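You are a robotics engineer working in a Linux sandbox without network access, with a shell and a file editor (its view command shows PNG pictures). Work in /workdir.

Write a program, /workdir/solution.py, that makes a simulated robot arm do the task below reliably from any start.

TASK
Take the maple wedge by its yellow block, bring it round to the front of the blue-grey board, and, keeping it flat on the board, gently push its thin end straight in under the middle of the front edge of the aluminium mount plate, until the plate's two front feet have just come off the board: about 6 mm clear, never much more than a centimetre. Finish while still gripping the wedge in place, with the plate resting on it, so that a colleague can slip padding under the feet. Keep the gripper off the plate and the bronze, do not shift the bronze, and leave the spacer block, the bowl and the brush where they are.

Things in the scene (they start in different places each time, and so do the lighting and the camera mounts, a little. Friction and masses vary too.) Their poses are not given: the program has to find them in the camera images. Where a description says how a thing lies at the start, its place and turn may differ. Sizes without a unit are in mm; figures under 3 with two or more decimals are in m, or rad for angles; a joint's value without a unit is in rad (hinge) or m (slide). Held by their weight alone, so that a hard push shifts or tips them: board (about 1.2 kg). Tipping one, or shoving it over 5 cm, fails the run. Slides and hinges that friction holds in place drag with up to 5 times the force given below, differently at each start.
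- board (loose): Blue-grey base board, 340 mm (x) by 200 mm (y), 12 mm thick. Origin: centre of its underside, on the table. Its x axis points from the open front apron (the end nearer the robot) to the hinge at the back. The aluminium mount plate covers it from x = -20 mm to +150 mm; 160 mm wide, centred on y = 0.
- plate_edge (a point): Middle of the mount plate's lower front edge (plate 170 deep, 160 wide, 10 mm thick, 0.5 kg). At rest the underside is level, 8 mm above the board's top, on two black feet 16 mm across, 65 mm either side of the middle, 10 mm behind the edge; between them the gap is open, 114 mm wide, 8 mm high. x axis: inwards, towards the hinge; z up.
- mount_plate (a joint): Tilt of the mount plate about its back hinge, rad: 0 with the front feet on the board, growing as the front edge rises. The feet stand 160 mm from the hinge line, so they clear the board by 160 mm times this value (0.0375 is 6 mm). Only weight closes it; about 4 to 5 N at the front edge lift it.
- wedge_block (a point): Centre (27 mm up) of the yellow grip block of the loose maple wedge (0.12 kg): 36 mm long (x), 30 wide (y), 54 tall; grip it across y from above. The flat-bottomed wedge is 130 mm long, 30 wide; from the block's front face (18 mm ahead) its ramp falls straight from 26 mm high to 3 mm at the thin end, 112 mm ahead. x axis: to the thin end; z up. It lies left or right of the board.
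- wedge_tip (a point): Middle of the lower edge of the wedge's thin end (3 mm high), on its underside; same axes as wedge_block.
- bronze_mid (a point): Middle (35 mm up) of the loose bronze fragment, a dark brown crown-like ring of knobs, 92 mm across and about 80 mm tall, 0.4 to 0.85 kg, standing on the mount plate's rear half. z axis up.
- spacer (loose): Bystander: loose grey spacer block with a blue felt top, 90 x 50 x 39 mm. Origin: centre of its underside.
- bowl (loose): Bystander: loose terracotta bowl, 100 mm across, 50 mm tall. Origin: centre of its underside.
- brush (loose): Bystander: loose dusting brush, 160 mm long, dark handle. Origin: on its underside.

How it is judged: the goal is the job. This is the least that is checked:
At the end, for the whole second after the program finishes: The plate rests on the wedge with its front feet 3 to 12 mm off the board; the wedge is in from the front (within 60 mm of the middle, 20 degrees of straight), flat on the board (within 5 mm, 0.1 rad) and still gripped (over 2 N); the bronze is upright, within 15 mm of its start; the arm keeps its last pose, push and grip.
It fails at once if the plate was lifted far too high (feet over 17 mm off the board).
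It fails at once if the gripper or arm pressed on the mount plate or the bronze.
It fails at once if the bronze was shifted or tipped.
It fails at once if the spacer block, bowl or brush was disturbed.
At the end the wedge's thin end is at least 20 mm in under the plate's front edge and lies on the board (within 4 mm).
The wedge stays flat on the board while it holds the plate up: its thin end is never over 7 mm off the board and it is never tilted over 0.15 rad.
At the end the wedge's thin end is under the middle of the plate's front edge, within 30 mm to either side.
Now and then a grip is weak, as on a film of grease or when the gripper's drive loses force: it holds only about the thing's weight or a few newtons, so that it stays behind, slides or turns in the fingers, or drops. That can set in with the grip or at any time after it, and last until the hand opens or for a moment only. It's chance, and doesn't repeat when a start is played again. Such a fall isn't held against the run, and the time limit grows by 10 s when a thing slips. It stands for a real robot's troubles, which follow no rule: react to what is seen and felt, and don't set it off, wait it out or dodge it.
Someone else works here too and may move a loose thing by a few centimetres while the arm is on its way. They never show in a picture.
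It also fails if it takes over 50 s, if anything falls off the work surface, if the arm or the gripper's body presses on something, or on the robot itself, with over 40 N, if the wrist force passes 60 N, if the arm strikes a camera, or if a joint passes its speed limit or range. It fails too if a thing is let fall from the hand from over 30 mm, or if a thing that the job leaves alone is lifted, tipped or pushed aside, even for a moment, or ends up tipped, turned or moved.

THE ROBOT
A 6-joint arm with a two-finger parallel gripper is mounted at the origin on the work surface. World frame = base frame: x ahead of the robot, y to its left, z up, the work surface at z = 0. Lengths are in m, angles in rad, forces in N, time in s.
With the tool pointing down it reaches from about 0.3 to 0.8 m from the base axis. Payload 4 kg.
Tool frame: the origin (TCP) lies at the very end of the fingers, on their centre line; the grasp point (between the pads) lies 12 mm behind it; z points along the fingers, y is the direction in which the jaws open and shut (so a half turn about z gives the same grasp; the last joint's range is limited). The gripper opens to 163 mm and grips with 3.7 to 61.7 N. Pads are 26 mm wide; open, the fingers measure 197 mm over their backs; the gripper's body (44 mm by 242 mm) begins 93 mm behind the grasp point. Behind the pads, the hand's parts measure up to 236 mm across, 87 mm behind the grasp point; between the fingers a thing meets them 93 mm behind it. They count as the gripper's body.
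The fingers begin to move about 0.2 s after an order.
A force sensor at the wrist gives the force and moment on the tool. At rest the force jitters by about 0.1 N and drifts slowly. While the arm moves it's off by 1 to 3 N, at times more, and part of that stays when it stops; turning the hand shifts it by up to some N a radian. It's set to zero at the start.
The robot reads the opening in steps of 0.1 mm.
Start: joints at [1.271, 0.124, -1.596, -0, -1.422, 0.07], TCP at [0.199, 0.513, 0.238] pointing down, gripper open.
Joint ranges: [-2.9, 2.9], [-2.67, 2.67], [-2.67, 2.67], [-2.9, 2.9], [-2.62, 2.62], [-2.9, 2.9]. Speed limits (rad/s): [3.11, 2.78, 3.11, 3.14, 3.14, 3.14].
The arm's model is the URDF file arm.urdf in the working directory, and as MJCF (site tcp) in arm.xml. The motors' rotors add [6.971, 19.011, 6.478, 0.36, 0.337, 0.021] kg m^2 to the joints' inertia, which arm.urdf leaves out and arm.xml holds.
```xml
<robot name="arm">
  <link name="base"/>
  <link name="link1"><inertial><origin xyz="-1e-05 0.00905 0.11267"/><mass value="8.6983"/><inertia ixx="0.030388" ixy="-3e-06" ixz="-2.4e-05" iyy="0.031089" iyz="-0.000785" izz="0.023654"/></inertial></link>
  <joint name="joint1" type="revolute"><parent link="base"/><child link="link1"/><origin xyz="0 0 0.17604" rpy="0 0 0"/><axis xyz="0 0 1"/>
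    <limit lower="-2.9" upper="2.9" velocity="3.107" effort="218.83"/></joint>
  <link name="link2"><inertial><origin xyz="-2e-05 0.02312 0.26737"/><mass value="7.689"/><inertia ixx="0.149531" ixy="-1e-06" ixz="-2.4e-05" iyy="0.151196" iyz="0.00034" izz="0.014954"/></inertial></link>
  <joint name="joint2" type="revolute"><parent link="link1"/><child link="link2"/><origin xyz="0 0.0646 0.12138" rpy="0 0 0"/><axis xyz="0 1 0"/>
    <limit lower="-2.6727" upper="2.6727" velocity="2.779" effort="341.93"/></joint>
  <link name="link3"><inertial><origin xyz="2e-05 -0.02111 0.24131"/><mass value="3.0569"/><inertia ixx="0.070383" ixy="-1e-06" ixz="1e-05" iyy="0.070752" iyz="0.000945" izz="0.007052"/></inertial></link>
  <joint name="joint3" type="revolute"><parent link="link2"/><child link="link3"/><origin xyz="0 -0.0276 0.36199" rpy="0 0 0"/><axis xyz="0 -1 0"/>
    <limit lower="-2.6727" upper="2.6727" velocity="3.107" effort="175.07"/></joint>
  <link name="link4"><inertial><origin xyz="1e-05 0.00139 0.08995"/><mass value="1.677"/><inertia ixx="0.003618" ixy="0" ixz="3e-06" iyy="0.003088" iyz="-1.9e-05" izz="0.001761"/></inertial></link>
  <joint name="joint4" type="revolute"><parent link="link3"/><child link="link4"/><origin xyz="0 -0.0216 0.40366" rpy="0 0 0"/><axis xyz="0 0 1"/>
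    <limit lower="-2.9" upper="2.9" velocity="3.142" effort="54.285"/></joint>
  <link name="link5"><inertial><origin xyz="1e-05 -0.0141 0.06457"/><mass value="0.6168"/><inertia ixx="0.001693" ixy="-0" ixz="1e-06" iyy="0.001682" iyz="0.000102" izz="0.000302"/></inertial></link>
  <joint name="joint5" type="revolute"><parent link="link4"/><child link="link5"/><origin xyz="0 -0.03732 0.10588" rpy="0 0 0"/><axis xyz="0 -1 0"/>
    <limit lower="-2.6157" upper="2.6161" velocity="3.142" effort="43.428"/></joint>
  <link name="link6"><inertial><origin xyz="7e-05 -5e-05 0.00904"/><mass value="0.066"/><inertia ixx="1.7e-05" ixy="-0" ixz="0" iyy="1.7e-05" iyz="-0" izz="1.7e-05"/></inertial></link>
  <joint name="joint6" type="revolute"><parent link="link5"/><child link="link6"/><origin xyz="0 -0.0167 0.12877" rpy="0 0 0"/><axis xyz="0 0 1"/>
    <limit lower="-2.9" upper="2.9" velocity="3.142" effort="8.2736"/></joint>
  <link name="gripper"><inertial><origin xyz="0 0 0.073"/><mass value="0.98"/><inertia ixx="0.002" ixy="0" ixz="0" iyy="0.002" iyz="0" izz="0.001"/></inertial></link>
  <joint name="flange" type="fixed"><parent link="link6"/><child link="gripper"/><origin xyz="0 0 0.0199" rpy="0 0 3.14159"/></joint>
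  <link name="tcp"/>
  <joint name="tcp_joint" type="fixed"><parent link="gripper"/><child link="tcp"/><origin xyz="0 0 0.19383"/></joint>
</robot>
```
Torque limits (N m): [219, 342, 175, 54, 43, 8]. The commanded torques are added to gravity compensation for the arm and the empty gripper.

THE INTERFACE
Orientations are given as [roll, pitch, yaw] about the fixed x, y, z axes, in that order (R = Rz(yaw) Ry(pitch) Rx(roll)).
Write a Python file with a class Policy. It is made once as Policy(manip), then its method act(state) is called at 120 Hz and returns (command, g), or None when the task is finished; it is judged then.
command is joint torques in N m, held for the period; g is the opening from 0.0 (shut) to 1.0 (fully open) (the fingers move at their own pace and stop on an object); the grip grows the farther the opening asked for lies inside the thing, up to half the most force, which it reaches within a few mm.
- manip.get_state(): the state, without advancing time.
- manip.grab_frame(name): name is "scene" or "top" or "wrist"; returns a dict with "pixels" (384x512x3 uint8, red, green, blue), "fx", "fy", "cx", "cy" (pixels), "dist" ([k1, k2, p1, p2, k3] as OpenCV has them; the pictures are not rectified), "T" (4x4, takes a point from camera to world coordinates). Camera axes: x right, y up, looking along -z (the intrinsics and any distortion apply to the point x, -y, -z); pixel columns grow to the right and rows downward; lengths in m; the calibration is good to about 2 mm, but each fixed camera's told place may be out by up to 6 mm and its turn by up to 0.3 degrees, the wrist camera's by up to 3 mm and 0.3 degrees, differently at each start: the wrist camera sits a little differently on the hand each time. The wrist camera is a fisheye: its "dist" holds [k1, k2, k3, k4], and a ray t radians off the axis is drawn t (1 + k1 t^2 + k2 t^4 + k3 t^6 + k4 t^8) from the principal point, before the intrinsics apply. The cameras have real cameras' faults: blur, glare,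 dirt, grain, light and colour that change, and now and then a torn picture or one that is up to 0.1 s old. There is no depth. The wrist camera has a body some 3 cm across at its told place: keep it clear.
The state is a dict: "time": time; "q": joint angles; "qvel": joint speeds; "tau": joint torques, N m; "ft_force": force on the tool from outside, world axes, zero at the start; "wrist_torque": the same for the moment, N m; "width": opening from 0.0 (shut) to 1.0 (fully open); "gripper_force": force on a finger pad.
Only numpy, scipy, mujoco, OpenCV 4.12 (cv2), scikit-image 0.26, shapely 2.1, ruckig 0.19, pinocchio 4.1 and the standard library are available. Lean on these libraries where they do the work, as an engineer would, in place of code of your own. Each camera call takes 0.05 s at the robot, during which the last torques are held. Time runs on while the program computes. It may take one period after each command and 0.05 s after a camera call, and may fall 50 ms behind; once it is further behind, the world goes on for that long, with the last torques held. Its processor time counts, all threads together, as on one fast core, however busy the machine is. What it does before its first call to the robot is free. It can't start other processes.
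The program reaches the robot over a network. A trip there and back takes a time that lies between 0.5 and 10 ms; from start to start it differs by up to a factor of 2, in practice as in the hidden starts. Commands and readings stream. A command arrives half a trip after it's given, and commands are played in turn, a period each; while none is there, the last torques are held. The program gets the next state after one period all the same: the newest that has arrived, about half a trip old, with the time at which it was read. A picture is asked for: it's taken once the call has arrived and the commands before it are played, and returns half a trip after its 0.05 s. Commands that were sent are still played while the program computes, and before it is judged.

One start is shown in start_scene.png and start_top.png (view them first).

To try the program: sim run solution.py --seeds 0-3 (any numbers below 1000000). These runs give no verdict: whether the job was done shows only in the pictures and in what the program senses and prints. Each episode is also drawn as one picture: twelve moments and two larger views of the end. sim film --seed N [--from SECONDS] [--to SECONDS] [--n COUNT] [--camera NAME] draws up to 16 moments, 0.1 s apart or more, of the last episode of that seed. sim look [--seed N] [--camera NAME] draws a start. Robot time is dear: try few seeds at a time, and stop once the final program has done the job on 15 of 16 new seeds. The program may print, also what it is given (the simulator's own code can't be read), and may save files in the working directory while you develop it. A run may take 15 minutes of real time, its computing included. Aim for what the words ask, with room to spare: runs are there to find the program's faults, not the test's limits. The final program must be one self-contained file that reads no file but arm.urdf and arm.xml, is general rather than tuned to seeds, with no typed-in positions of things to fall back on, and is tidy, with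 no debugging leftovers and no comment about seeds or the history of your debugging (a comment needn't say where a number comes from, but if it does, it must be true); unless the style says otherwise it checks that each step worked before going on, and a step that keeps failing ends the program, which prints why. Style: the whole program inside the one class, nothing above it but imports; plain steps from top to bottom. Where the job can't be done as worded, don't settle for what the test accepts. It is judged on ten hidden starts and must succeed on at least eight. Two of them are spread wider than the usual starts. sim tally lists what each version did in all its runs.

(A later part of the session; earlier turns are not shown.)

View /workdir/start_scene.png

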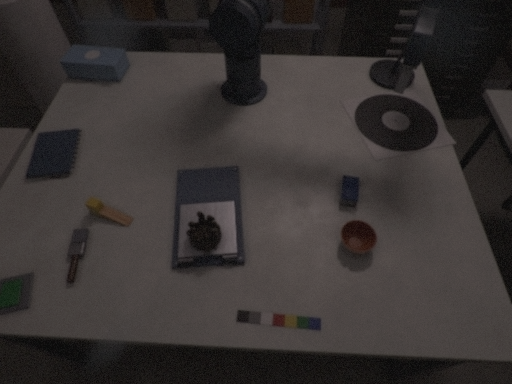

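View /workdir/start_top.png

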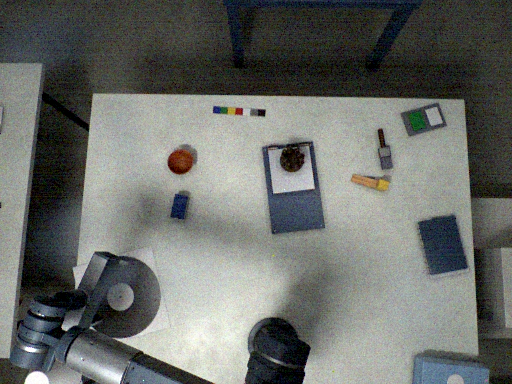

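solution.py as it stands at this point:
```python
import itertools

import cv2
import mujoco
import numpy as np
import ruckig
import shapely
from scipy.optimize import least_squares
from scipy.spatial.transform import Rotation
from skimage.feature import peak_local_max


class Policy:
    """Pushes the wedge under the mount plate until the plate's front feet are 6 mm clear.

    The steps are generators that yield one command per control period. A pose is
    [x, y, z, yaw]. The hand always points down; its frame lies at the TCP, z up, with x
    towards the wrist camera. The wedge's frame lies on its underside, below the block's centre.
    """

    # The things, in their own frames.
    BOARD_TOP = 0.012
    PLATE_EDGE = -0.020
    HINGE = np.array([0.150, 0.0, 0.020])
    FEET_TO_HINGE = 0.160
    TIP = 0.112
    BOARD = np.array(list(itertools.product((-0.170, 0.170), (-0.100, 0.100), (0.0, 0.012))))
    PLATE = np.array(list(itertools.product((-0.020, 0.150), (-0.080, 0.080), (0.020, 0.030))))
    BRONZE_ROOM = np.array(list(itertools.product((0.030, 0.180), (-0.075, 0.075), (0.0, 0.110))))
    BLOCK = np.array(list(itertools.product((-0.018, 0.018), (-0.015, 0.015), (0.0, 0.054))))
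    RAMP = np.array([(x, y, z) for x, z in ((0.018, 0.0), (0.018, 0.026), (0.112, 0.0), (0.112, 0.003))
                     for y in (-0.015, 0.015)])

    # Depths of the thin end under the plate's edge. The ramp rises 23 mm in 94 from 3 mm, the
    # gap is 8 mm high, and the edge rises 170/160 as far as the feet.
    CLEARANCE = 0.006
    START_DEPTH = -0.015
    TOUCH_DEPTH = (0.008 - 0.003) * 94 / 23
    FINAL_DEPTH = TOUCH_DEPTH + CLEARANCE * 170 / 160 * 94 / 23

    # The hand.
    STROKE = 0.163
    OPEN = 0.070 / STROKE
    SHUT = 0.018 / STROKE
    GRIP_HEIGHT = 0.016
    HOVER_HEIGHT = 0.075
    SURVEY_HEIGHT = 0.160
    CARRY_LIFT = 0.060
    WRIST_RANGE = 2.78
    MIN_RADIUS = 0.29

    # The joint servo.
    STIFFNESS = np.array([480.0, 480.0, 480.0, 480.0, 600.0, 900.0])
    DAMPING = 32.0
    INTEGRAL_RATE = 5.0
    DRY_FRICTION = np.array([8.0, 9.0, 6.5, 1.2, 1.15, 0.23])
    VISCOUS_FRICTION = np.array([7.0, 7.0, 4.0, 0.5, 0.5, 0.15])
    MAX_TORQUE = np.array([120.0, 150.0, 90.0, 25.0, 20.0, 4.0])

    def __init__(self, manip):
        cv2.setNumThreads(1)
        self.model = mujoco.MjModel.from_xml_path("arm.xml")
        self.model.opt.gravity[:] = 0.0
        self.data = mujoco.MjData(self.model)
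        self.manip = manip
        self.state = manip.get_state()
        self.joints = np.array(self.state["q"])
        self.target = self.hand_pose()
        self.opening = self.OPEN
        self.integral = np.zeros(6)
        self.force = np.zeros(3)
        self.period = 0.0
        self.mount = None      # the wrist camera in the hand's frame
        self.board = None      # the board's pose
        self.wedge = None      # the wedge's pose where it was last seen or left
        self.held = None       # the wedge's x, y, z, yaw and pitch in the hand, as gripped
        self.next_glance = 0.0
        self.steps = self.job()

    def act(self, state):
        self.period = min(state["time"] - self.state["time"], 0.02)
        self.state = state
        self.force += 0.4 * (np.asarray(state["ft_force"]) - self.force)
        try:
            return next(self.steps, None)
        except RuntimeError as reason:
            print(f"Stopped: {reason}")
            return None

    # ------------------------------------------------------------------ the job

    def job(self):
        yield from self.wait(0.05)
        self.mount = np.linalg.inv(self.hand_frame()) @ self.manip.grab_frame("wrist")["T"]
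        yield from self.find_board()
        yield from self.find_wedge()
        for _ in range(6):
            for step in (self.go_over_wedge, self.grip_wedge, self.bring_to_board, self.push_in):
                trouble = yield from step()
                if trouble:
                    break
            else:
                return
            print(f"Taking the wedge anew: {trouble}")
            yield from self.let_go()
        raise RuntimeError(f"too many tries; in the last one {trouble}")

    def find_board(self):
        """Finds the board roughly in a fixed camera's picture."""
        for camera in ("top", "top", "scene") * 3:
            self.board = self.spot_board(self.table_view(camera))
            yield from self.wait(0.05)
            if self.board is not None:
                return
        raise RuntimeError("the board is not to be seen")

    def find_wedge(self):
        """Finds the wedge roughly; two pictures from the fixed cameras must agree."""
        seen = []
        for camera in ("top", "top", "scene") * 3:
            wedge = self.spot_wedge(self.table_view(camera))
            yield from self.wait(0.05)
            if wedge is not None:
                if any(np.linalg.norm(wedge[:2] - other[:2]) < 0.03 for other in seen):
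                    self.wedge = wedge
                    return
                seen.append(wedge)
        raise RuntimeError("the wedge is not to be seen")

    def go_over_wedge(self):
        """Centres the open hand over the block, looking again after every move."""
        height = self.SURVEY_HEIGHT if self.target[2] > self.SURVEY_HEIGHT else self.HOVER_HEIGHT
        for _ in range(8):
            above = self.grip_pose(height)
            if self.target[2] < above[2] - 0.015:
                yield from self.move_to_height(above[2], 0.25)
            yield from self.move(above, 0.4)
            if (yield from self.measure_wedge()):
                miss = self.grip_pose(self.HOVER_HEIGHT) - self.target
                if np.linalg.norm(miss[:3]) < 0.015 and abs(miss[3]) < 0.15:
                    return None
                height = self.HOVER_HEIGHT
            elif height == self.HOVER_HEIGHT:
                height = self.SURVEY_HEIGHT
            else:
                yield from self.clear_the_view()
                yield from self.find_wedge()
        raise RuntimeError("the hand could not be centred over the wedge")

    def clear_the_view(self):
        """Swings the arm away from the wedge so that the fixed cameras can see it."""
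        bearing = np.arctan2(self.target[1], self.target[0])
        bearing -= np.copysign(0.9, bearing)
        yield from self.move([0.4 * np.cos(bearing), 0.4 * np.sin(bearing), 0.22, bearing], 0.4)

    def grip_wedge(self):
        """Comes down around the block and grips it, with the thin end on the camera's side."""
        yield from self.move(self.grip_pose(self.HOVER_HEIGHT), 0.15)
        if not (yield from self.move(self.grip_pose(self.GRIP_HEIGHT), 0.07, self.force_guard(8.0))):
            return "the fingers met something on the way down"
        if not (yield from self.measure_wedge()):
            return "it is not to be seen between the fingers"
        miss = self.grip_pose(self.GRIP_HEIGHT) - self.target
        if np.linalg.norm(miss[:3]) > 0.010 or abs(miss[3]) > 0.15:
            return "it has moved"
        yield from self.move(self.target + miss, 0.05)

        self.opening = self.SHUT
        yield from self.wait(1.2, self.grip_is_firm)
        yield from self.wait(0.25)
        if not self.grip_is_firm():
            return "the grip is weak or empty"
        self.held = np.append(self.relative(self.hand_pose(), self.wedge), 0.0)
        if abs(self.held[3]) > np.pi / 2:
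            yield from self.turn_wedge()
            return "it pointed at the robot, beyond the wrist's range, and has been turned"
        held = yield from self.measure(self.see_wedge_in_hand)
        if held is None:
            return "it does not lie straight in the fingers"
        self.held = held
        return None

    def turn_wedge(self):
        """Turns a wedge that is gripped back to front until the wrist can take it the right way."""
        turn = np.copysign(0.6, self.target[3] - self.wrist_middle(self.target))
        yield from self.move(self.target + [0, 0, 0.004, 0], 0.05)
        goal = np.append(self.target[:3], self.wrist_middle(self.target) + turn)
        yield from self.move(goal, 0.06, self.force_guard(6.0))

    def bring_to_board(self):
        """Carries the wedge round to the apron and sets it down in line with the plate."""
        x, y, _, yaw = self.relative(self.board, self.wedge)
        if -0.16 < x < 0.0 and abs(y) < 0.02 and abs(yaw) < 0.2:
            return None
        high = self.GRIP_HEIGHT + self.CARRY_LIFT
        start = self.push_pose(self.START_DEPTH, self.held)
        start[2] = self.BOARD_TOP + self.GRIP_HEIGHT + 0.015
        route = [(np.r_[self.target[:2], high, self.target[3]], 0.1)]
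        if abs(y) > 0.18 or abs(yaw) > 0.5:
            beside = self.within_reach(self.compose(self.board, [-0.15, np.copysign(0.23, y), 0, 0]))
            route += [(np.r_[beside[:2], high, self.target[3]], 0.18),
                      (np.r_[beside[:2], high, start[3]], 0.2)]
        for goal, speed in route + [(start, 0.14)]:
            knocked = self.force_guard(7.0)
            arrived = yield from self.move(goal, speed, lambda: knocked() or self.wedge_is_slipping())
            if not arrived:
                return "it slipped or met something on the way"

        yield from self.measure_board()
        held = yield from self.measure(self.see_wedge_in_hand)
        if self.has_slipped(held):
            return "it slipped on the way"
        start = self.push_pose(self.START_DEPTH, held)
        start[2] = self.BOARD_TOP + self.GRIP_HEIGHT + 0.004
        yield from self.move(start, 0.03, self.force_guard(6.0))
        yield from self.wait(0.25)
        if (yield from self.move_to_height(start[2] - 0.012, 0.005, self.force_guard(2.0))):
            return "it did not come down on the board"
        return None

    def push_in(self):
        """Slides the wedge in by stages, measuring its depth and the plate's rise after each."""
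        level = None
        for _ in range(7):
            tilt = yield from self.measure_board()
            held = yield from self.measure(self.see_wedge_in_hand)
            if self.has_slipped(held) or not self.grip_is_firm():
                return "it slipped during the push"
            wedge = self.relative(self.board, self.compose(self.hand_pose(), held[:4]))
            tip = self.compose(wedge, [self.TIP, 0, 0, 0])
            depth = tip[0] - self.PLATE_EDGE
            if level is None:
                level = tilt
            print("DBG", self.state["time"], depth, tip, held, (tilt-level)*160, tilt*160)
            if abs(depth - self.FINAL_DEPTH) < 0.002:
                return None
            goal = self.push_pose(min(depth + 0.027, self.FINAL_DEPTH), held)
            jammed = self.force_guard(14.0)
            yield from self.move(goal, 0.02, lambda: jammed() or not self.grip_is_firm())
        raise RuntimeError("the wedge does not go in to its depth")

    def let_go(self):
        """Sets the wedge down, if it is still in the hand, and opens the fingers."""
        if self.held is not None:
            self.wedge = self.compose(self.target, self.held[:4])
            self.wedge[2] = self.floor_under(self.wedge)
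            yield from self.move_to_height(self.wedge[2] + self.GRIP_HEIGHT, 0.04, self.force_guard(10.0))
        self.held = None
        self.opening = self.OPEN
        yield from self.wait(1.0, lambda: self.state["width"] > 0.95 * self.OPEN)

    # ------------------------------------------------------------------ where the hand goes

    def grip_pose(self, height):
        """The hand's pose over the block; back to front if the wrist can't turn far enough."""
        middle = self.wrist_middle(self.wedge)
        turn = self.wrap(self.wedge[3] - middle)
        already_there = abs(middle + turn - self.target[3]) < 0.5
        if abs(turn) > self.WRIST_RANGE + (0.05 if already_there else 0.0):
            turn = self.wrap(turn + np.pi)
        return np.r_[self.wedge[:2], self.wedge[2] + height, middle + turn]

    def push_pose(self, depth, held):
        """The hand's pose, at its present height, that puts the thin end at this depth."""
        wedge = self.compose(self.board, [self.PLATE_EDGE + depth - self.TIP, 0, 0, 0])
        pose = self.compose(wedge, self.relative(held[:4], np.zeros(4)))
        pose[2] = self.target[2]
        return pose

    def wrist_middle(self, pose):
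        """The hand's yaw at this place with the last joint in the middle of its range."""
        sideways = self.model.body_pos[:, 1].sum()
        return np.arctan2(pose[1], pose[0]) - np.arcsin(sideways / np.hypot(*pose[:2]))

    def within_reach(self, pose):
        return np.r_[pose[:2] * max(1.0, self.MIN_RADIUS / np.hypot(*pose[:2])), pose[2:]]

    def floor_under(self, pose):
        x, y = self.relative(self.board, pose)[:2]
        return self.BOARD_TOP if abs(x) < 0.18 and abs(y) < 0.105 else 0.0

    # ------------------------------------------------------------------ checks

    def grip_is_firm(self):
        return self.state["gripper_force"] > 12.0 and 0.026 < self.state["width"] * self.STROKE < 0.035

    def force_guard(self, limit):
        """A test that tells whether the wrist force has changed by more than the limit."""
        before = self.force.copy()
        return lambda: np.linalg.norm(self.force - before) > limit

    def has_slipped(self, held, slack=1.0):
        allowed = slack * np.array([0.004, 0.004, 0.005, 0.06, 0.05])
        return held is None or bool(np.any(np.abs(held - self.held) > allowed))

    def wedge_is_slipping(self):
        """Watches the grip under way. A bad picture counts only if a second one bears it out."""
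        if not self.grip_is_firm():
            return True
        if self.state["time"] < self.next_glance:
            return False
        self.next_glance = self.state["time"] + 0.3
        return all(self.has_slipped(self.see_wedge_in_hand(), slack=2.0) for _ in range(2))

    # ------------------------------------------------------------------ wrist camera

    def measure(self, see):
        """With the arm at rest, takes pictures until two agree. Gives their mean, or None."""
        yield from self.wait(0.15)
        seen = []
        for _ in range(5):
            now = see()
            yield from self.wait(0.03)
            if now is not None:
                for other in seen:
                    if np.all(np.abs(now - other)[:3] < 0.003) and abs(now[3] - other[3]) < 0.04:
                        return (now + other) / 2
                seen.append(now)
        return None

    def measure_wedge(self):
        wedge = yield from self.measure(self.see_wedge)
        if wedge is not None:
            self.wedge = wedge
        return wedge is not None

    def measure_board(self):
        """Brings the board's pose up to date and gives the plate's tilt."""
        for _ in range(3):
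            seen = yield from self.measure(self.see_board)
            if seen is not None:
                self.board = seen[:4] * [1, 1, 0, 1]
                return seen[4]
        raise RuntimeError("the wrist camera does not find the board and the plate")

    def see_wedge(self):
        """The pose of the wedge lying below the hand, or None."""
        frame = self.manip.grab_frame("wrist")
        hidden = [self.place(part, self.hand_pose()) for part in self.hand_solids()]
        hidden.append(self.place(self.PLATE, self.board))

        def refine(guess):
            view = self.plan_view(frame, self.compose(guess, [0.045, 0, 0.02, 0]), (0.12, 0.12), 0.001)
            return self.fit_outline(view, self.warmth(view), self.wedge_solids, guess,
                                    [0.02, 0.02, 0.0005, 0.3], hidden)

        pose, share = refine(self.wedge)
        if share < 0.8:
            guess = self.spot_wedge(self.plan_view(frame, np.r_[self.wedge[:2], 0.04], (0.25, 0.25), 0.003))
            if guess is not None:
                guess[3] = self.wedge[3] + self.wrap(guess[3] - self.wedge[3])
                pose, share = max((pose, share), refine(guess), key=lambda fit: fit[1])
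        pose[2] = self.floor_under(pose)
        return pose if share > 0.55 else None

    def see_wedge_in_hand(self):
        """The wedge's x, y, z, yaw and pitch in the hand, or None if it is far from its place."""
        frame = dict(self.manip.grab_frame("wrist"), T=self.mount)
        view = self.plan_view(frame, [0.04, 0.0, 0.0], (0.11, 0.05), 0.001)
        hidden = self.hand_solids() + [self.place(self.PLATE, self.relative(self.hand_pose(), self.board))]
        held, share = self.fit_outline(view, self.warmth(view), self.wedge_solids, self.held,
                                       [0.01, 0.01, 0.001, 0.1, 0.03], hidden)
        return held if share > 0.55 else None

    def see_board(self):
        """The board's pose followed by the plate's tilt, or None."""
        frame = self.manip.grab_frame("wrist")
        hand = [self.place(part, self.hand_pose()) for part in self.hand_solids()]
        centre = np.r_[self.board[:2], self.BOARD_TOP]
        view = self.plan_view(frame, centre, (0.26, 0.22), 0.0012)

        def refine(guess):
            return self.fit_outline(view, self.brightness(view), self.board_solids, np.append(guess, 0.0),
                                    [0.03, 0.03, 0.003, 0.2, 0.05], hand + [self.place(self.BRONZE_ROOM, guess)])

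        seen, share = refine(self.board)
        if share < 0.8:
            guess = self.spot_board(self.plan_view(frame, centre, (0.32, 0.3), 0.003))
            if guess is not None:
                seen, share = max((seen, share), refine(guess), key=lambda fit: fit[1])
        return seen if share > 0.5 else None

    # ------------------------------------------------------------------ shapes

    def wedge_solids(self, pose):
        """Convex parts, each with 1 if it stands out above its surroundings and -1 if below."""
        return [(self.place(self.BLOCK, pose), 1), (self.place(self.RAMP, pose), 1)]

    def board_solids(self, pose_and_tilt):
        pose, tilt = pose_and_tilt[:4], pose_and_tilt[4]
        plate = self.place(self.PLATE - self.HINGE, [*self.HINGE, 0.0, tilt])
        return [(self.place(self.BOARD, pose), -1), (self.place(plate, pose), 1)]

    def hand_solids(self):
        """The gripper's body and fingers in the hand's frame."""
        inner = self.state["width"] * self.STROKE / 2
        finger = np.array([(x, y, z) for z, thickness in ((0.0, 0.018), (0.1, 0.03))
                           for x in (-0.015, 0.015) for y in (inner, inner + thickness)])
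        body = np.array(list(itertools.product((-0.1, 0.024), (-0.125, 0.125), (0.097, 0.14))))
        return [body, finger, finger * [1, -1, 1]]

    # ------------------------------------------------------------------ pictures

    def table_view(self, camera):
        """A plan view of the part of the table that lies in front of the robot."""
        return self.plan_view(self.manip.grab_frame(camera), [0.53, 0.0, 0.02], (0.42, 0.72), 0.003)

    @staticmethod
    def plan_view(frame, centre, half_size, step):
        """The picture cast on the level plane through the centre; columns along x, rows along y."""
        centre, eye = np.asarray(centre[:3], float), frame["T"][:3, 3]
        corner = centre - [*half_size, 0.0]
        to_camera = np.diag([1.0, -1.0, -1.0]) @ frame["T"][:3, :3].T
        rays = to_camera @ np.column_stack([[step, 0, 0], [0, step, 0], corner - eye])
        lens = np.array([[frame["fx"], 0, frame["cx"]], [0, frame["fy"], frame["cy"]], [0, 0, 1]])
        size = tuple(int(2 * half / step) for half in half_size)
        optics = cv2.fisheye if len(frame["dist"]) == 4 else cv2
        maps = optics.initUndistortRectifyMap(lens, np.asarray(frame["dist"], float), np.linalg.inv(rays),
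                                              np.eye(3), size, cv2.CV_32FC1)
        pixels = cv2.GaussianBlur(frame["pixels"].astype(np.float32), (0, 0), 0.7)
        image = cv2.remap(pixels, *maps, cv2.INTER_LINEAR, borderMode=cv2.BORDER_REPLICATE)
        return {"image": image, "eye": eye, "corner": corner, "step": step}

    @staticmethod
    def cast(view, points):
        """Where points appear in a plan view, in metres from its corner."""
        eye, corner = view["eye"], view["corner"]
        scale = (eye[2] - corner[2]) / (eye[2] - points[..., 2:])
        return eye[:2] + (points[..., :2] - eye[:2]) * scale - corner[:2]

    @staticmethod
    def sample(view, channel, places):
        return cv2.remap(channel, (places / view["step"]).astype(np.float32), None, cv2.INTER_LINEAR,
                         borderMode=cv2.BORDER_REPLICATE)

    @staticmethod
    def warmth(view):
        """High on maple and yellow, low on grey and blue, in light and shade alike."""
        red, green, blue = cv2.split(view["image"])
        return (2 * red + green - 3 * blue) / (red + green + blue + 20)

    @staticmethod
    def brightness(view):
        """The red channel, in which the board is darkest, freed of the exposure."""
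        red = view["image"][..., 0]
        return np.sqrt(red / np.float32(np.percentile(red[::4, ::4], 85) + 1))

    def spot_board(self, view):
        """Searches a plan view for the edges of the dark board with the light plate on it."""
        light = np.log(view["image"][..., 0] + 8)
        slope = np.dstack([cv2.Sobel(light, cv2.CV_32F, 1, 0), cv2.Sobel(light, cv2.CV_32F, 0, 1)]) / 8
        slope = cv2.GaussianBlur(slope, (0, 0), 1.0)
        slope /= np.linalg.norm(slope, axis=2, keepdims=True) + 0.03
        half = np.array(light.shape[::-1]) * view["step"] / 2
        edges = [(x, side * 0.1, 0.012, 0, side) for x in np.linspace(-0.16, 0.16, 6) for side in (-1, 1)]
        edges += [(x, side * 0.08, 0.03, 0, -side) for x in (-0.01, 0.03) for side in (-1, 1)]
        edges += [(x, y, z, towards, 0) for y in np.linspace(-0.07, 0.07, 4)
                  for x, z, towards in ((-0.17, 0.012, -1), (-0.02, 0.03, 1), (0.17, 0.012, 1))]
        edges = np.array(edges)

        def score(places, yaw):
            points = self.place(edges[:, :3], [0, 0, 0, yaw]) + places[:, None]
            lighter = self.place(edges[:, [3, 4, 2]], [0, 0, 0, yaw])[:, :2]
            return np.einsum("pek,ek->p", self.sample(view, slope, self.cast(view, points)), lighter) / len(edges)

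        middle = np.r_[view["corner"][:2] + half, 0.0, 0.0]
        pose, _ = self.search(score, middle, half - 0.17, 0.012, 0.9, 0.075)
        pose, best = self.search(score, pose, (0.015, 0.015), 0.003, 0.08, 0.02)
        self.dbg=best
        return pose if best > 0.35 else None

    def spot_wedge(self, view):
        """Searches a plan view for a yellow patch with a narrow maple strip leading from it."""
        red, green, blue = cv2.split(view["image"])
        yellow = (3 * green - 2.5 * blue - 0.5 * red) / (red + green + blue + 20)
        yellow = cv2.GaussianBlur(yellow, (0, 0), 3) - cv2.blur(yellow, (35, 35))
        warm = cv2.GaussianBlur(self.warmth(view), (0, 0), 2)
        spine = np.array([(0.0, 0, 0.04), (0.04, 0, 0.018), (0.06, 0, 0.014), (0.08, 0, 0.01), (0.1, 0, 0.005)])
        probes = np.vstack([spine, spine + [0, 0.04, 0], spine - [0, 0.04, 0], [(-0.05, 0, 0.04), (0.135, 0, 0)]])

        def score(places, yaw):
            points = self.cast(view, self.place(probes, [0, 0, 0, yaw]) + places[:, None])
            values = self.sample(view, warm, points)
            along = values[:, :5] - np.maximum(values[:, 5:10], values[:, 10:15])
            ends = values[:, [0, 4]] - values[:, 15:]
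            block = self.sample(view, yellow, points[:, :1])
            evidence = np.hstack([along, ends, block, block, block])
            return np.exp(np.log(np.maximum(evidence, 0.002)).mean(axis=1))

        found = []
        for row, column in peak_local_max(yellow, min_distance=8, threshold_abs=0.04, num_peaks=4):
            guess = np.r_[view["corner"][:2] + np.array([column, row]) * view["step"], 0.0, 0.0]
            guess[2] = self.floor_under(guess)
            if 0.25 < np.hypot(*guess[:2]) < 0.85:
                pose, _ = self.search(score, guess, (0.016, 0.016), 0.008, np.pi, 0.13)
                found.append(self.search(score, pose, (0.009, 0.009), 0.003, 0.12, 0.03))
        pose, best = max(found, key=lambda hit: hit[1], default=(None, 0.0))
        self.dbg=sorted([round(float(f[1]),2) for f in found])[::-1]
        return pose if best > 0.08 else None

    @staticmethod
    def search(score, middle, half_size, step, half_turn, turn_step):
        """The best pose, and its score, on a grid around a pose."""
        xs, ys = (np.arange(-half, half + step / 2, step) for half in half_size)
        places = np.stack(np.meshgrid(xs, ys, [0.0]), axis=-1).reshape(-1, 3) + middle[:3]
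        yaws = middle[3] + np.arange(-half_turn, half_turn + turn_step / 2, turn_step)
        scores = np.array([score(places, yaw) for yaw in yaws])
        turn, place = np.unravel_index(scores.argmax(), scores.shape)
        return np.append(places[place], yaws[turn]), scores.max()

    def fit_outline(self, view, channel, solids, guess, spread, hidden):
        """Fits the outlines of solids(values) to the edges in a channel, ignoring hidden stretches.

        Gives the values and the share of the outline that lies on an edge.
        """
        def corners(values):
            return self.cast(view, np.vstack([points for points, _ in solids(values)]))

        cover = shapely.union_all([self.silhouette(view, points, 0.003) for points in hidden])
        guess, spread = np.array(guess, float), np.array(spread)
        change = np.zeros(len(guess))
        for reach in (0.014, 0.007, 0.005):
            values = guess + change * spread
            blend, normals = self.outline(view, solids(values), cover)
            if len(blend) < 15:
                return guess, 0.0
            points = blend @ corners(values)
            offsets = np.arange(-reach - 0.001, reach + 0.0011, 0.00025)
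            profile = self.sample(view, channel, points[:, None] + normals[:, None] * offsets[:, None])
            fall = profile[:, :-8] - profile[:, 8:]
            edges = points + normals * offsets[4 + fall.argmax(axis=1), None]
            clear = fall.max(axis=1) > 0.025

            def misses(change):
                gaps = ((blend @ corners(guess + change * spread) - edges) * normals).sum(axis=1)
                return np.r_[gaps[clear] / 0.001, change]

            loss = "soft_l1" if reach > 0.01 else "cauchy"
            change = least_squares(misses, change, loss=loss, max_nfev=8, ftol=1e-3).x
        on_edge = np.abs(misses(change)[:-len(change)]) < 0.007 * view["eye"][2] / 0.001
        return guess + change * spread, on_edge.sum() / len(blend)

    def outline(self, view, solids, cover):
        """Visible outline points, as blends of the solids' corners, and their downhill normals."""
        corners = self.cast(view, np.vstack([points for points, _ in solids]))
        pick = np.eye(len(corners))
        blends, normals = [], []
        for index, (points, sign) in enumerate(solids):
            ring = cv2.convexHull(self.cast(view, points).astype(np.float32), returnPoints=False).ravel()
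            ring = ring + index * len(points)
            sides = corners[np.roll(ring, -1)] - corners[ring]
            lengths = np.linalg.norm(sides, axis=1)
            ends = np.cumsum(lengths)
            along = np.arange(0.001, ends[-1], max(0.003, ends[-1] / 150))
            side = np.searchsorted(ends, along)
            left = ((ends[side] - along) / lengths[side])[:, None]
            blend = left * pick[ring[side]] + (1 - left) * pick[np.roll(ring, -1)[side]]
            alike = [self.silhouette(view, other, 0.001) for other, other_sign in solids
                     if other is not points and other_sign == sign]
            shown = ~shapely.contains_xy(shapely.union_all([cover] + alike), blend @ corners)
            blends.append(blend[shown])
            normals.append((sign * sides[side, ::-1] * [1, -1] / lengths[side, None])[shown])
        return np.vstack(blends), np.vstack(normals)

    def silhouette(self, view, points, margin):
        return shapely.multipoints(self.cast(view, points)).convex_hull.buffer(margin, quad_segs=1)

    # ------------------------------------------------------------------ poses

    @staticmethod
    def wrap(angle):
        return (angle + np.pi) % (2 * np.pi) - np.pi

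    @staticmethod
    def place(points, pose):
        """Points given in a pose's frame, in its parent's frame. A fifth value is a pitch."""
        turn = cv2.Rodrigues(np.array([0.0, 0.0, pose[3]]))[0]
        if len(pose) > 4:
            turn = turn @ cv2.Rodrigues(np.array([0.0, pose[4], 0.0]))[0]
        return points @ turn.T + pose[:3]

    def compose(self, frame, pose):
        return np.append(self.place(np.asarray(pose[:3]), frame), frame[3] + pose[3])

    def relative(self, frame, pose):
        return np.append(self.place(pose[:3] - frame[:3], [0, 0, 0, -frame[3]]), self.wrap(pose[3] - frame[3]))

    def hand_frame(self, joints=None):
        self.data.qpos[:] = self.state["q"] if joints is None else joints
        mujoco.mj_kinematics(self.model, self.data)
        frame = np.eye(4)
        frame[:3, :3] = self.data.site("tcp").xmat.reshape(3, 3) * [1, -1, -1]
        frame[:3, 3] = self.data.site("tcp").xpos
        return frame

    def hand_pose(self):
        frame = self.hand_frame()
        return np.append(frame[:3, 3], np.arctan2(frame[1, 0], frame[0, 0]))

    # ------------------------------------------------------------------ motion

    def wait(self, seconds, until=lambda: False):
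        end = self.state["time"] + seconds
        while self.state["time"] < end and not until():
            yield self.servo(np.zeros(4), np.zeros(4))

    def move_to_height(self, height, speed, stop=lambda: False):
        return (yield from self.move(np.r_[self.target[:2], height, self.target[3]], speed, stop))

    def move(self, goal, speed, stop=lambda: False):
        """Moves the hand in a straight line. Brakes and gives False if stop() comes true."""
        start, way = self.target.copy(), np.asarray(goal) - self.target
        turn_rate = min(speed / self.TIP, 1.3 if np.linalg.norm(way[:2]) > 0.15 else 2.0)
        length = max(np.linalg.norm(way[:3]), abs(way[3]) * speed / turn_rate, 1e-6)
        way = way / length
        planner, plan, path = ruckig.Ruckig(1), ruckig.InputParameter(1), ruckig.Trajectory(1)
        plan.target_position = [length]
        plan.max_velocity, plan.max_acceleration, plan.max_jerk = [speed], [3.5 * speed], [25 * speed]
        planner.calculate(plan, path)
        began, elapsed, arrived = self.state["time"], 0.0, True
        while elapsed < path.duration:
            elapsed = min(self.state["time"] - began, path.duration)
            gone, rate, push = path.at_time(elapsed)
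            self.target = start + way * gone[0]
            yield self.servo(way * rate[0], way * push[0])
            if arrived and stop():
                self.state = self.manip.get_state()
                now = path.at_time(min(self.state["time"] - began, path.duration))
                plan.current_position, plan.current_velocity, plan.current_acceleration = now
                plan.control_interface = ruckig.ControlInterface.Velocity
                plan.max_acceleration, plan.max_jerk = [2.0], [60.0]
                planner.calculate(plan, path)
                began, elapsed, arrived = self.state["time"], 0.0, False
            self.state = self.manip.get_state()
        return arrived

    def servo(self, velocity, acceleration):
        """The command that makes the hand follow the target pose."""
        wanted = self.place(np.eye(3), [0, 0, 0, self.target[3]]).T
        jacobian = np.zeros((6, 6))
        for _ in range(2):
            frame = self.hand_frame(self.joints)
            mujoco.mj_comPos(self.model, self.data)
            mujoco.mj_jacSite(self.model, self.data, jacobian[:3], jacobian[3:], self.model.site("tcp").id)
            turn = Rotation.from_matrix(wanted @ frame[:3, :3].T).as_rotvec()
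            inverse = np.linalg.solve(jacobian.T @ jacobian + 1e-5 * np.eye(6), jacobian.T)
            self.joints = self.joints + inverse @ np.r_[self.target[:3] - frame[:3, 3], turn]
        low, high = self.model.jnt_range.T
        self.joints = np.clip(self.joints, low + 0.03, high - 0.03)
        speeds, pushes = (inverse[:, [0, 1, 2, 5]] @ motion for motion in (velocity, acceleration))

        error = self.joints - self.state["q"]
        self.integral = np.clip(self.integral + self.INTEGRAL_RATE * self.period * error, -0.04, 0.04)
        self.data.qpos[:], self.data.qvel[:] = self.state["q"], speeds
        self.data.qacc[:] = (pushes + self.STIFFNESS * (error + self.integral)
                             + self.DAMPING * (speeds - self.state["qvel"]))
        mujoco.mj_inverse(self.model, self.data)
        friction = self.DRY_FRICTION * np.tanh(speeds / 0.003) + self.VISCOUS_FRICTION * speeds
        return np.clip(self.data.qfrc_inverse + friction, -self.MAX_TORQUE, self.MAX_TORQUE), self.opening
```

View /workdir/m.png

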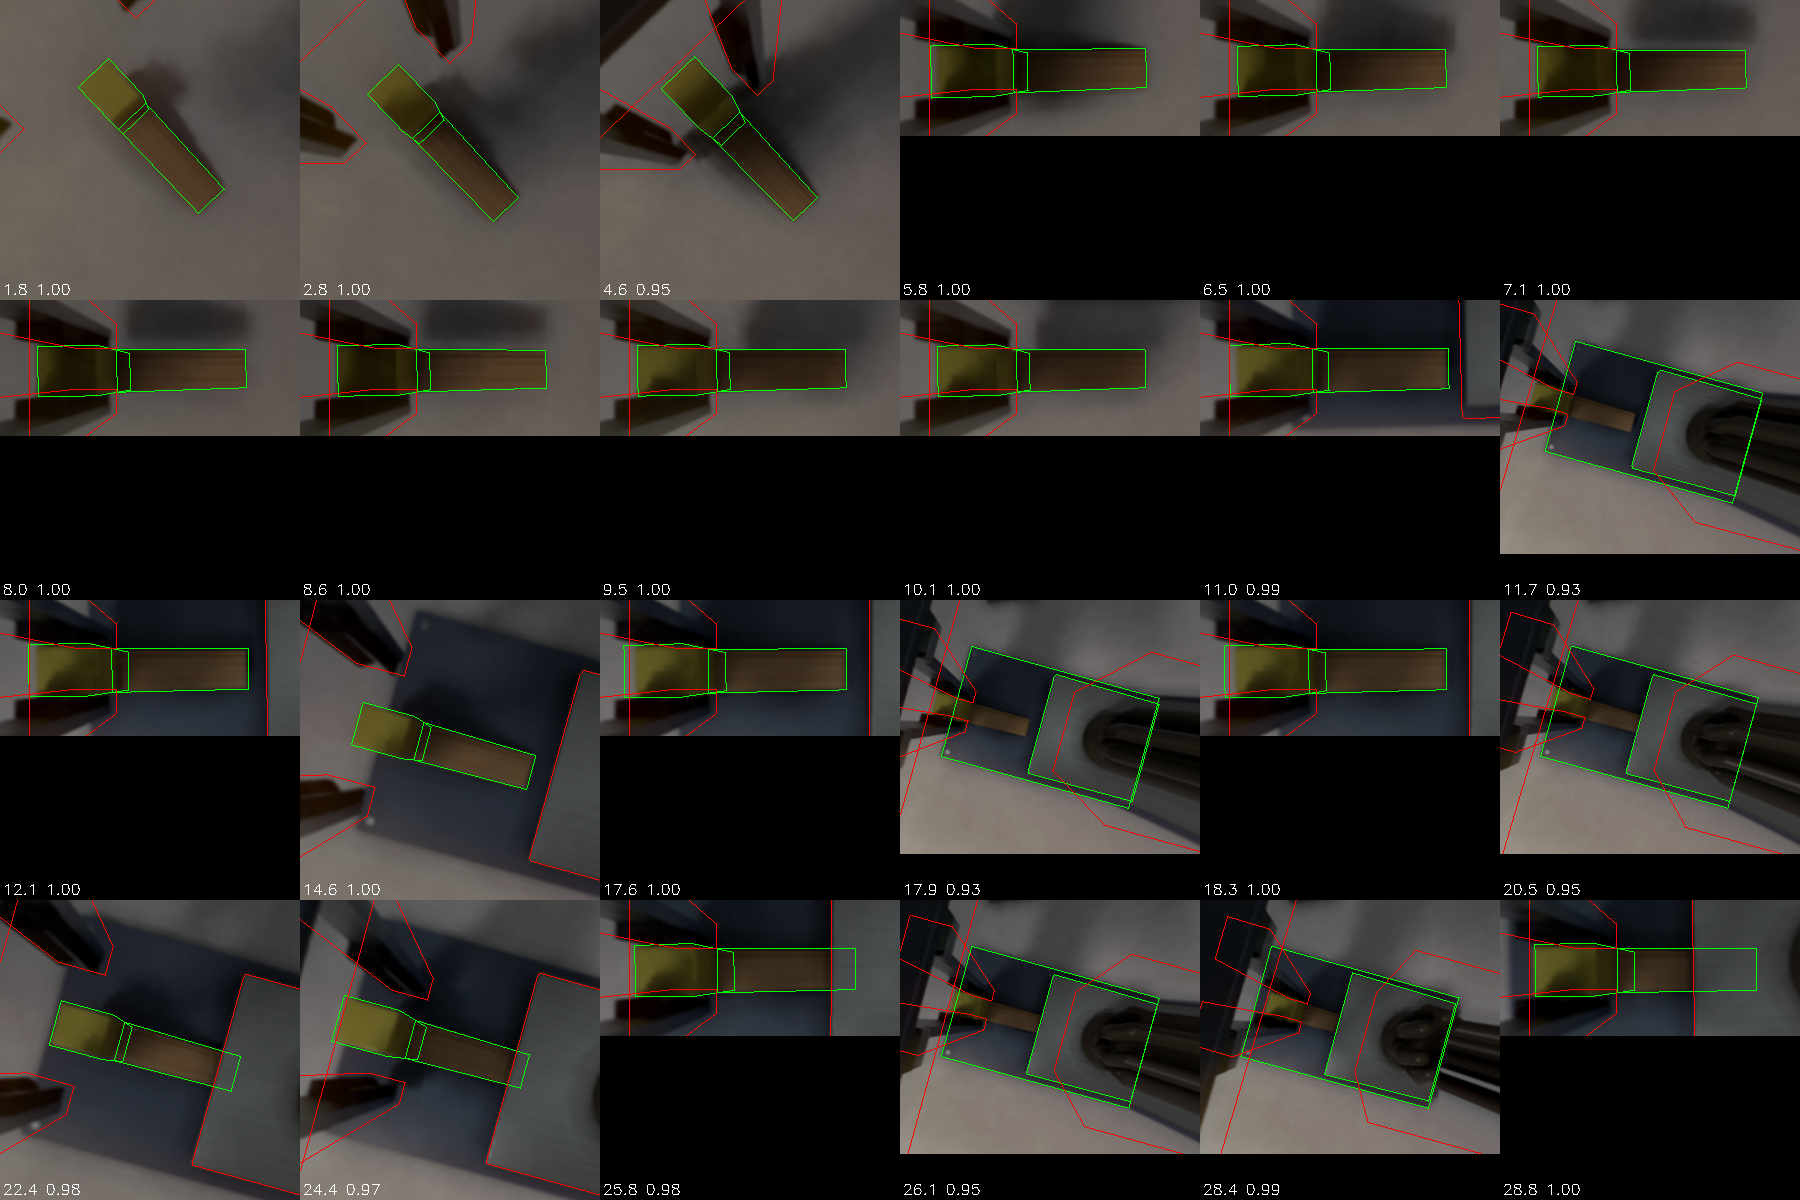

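```bash
cd /workdir; python - <<'E'
s=open('solution.py').read()
def rep(a,b,n=1):
    global s
    assert s.count(a)>=1,a
    s=s.replace(a,b)
rep("(-0.1, 0.024), (-0.125, 0.125), (0.097, 0.14)","(-0.1, 0.022), (-0.125, 0.125), (0.105, 0.14)")
rep('''        change = np.zeros(len(guess))
''','''        change = np.zeros(len(guess) + 1)  # the last is how far blur shifts every edge, in mm
''')
rep("change * spread","change[:-1] * spread")
rep("np.r_[gaps[clear] / 0.001, change]","np.r_[np.arcsinh(2 * (gaps[clear] * 1000 + change[-1])), change]")
rep('''            loss = "soft_l1" if reach > 0.01 else "cauchy"
''','')
rep("loss=loss, ","")
rep("[0.02, 0.02, 0.0005, 0.3]","[0.02, 0.02, 0.001, 0.3]")
rep("[0.01, 0.01, 0.001, 0.1, 0.03]","[0.01, 0.01, 0.0005, 0.1]")
rep("self.held = np.append(self.relative(self.hand_pose(), self.wedge), 0.0)","self.held = self.relative(self.hand_pose(), self.wedge)")
rep("[0.004, 0.004, 0.005, 0.06, 0.05]","[0.003, 0.003, 0.004, 0.06]")
open('solution.py','w').write(s)
E
cat > replay.py <<'E'
import pickle,sys,numpy as np
from solution import Policy
np.set_printoptions(precision=1,suppress=True,linewidth=220,floatmode='fixed')
F,L,fits=pickle.load(open(sys.argv[1],'rb'))
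class M:
    i=0
    def get_state(s): return F[s.i][1]
    def grab_frame(s,n): return F[s.i][2]
m=M(); p=Policy(m); p.mount=np.linalg.inv(p.hand_frame())@F[0][2]['T']
for t,i,v,S,H,val,sh,dt in fits:
    m.i=i; _,p.state,_,p.board,p.wedge,h=F[i]; p.held=None if h is None else h[:4]
    k='see_board' if S[0][1]<0 else 'see_wedge' if v['image'].shape[0]>200 else 'see_wedge_in_hand'
    r=getattr(p,k)(); print(round(t,1),k,None if r is None else r*1000)
E
python replay.py d/run_88241603.pkl
```

```text
1.8 see_wedge [494.0 337.7   0.0 811.0]
1.9 see_wedge [494.0 337.7   0.0 810.3]
2.8 see_wedge [493.9 338.1   0.0 810.6]
2.9 see_wedge [493.7 338.0   0.0 809.9]
4.5 see_wedge [493.6 338.4   0.0 807.5]
4.6 see_wedge [493.5 338.4   0.0 806.2]
5.8 see_wedge_in_hand [  0.9   2.3 -17.8 -28.1]
5.8 see_wedge_in_hand [  0.9   2.2 -17.7 -27.0]
5.9 see_wedge_in_hand [  0.8   2.4 -18.0 -29.9]
6.2 see_wedge_in_hand [  1.4   2.1 -17.1 -25.7]
6.5 see_wedge_in_hand [  0.9   1.6 -17.3 -18.4]
6.8 see_wedge_in_hand [  1.1   2.0 -16.9 -19.6]
7.1 see_wedge_in_hand [  1.1   2.2 -16.9 -20.8]
7.4 see_wedge_in_hand [  1.0   2.1 -17.0 -21.0]
7.7 see_wedge_in_hand [  0.9   1.8 -17.4 -17.7]
8.0 see_wedge_in_hand [  0.9   1.8 -17.4 -16.9]
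8.3 see_wedge_in_hand [  1.0   1.8 -17.6 -16.7]
8.6 see_wedge_in_hand [  0.9   1.7 -17.5 -16.8]
8.9 see_wedge_in_hand [  1.0   1.5 -17.2 -14.6]
9.2 see_wedge_in_hand [  1.1   2.2 -16.6 -20.8]
9.5 see_wedge_in_hand [  0.9   1.6 -17.2 -17.3]
9.8 see_wedge_in_hand [  1.1   2.2 -16.7 -21.7]
10.1 see_wedge_in_hand [  1.1   1.9 -16.7 -18.9]
10.4 see_wedge_in_hand [  1.0   1.8 -17.1 -22.0]
10.7 see_wedge_in_hand [  1.7   1.3 -16.7 -20.1]
11.0 see_wedge_in_hand [  1.9   1.7 -17.0 -19.1]
11.3 see_wedge_in_hand [  1.9   1.8 -17.1 -20.4]
11.7 see_board [579.4 -49.2  -4.0 270.8  43.8]
11.8 see_board [579.4 -49.2  -3.9 270.7  43.0]
12.0 see_wedge_in_hand [  1.9   1.7 -17.0 -19.1]
12.1 see_wedge_in_hand [  1.9   1.7 -17.0 -16.0]
14.5 see_wedge [433.6 -78.2  12.0 269.1]
14.6 see_wedge [433.6 -78.2  12.0 269.4]
16.4 see_wedge [433.6 -77.8  12.0 266.2]
16.4 see_wedge [433.5 -77.8  12.0 266.1]
17.6 see_wedge_in_hand [  0.8   1.9 -17.3 -14.7]
17.7 see_wedge_in_hand [  0.8   1.9 -17.5 -15.8]
17.9 see_board [579.6 -49.1  -3.8 270.8  41.1]
18.0 see_board [579.4 -49.1  -3.8 271.7  42.6]
18.2 see_wedge_in_hand [  1.0   1.9 -17.0 -14.6]
18.3 see_wedge_in_hand [  1.0   1.9 -17.0 -14.6]
20.4 see_board [579.3 -49.2  -2.4 269.4  26.7]
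20.5 see_board [579.4 -49.1  -2.2 269.9  22.8]
20.7 see_wedge_in_hand [  2.4   1.7 -15.2 -10.7]
20.8 see_wedge_in_hand [  2.5   1.9 -15.2 -15.0]
22.4 see_wedge [463.1 -81.6  12.0 265.1]
22.5 see_wedge [463.2 -81.6  12.0 265.0]
24.4 see_wedge [463.8 -81.2  12.0 264.7]
24.4 see_wedge [463.8 -81.3  12.0 266.8]
25.8 see_wedge_in_hand [  1.5   2.1 -15.9 -22.1]
25.8 see_wedge_in_hand [  1.5   2.1 -15.9 -22.6]
26.1 see_board [579.3 -49.2  -2.3 270.0  24.7]
26.1 see_board [579.3 -49.2  -2.4 269.5  25.6]
26.3 see_wedge_in_hand [  1.6   2.1 -15.7 -21.1]
26.4 see_wedge_in_hand [  1.6   2.1 -15.7 -20.8]
28.4 see_board [579.7 -49.1  -0.2 270.2  21.4]
28.5 see_board [579.9 -49.1  -0.1 269.3  20.4]
28.7 see_wedge_in_hand [ -0.1   2.5 -15.7 -30.2]
28.8 see_wedge_in_hand [ -0.0   2.5 -15.7 -30.2]
```

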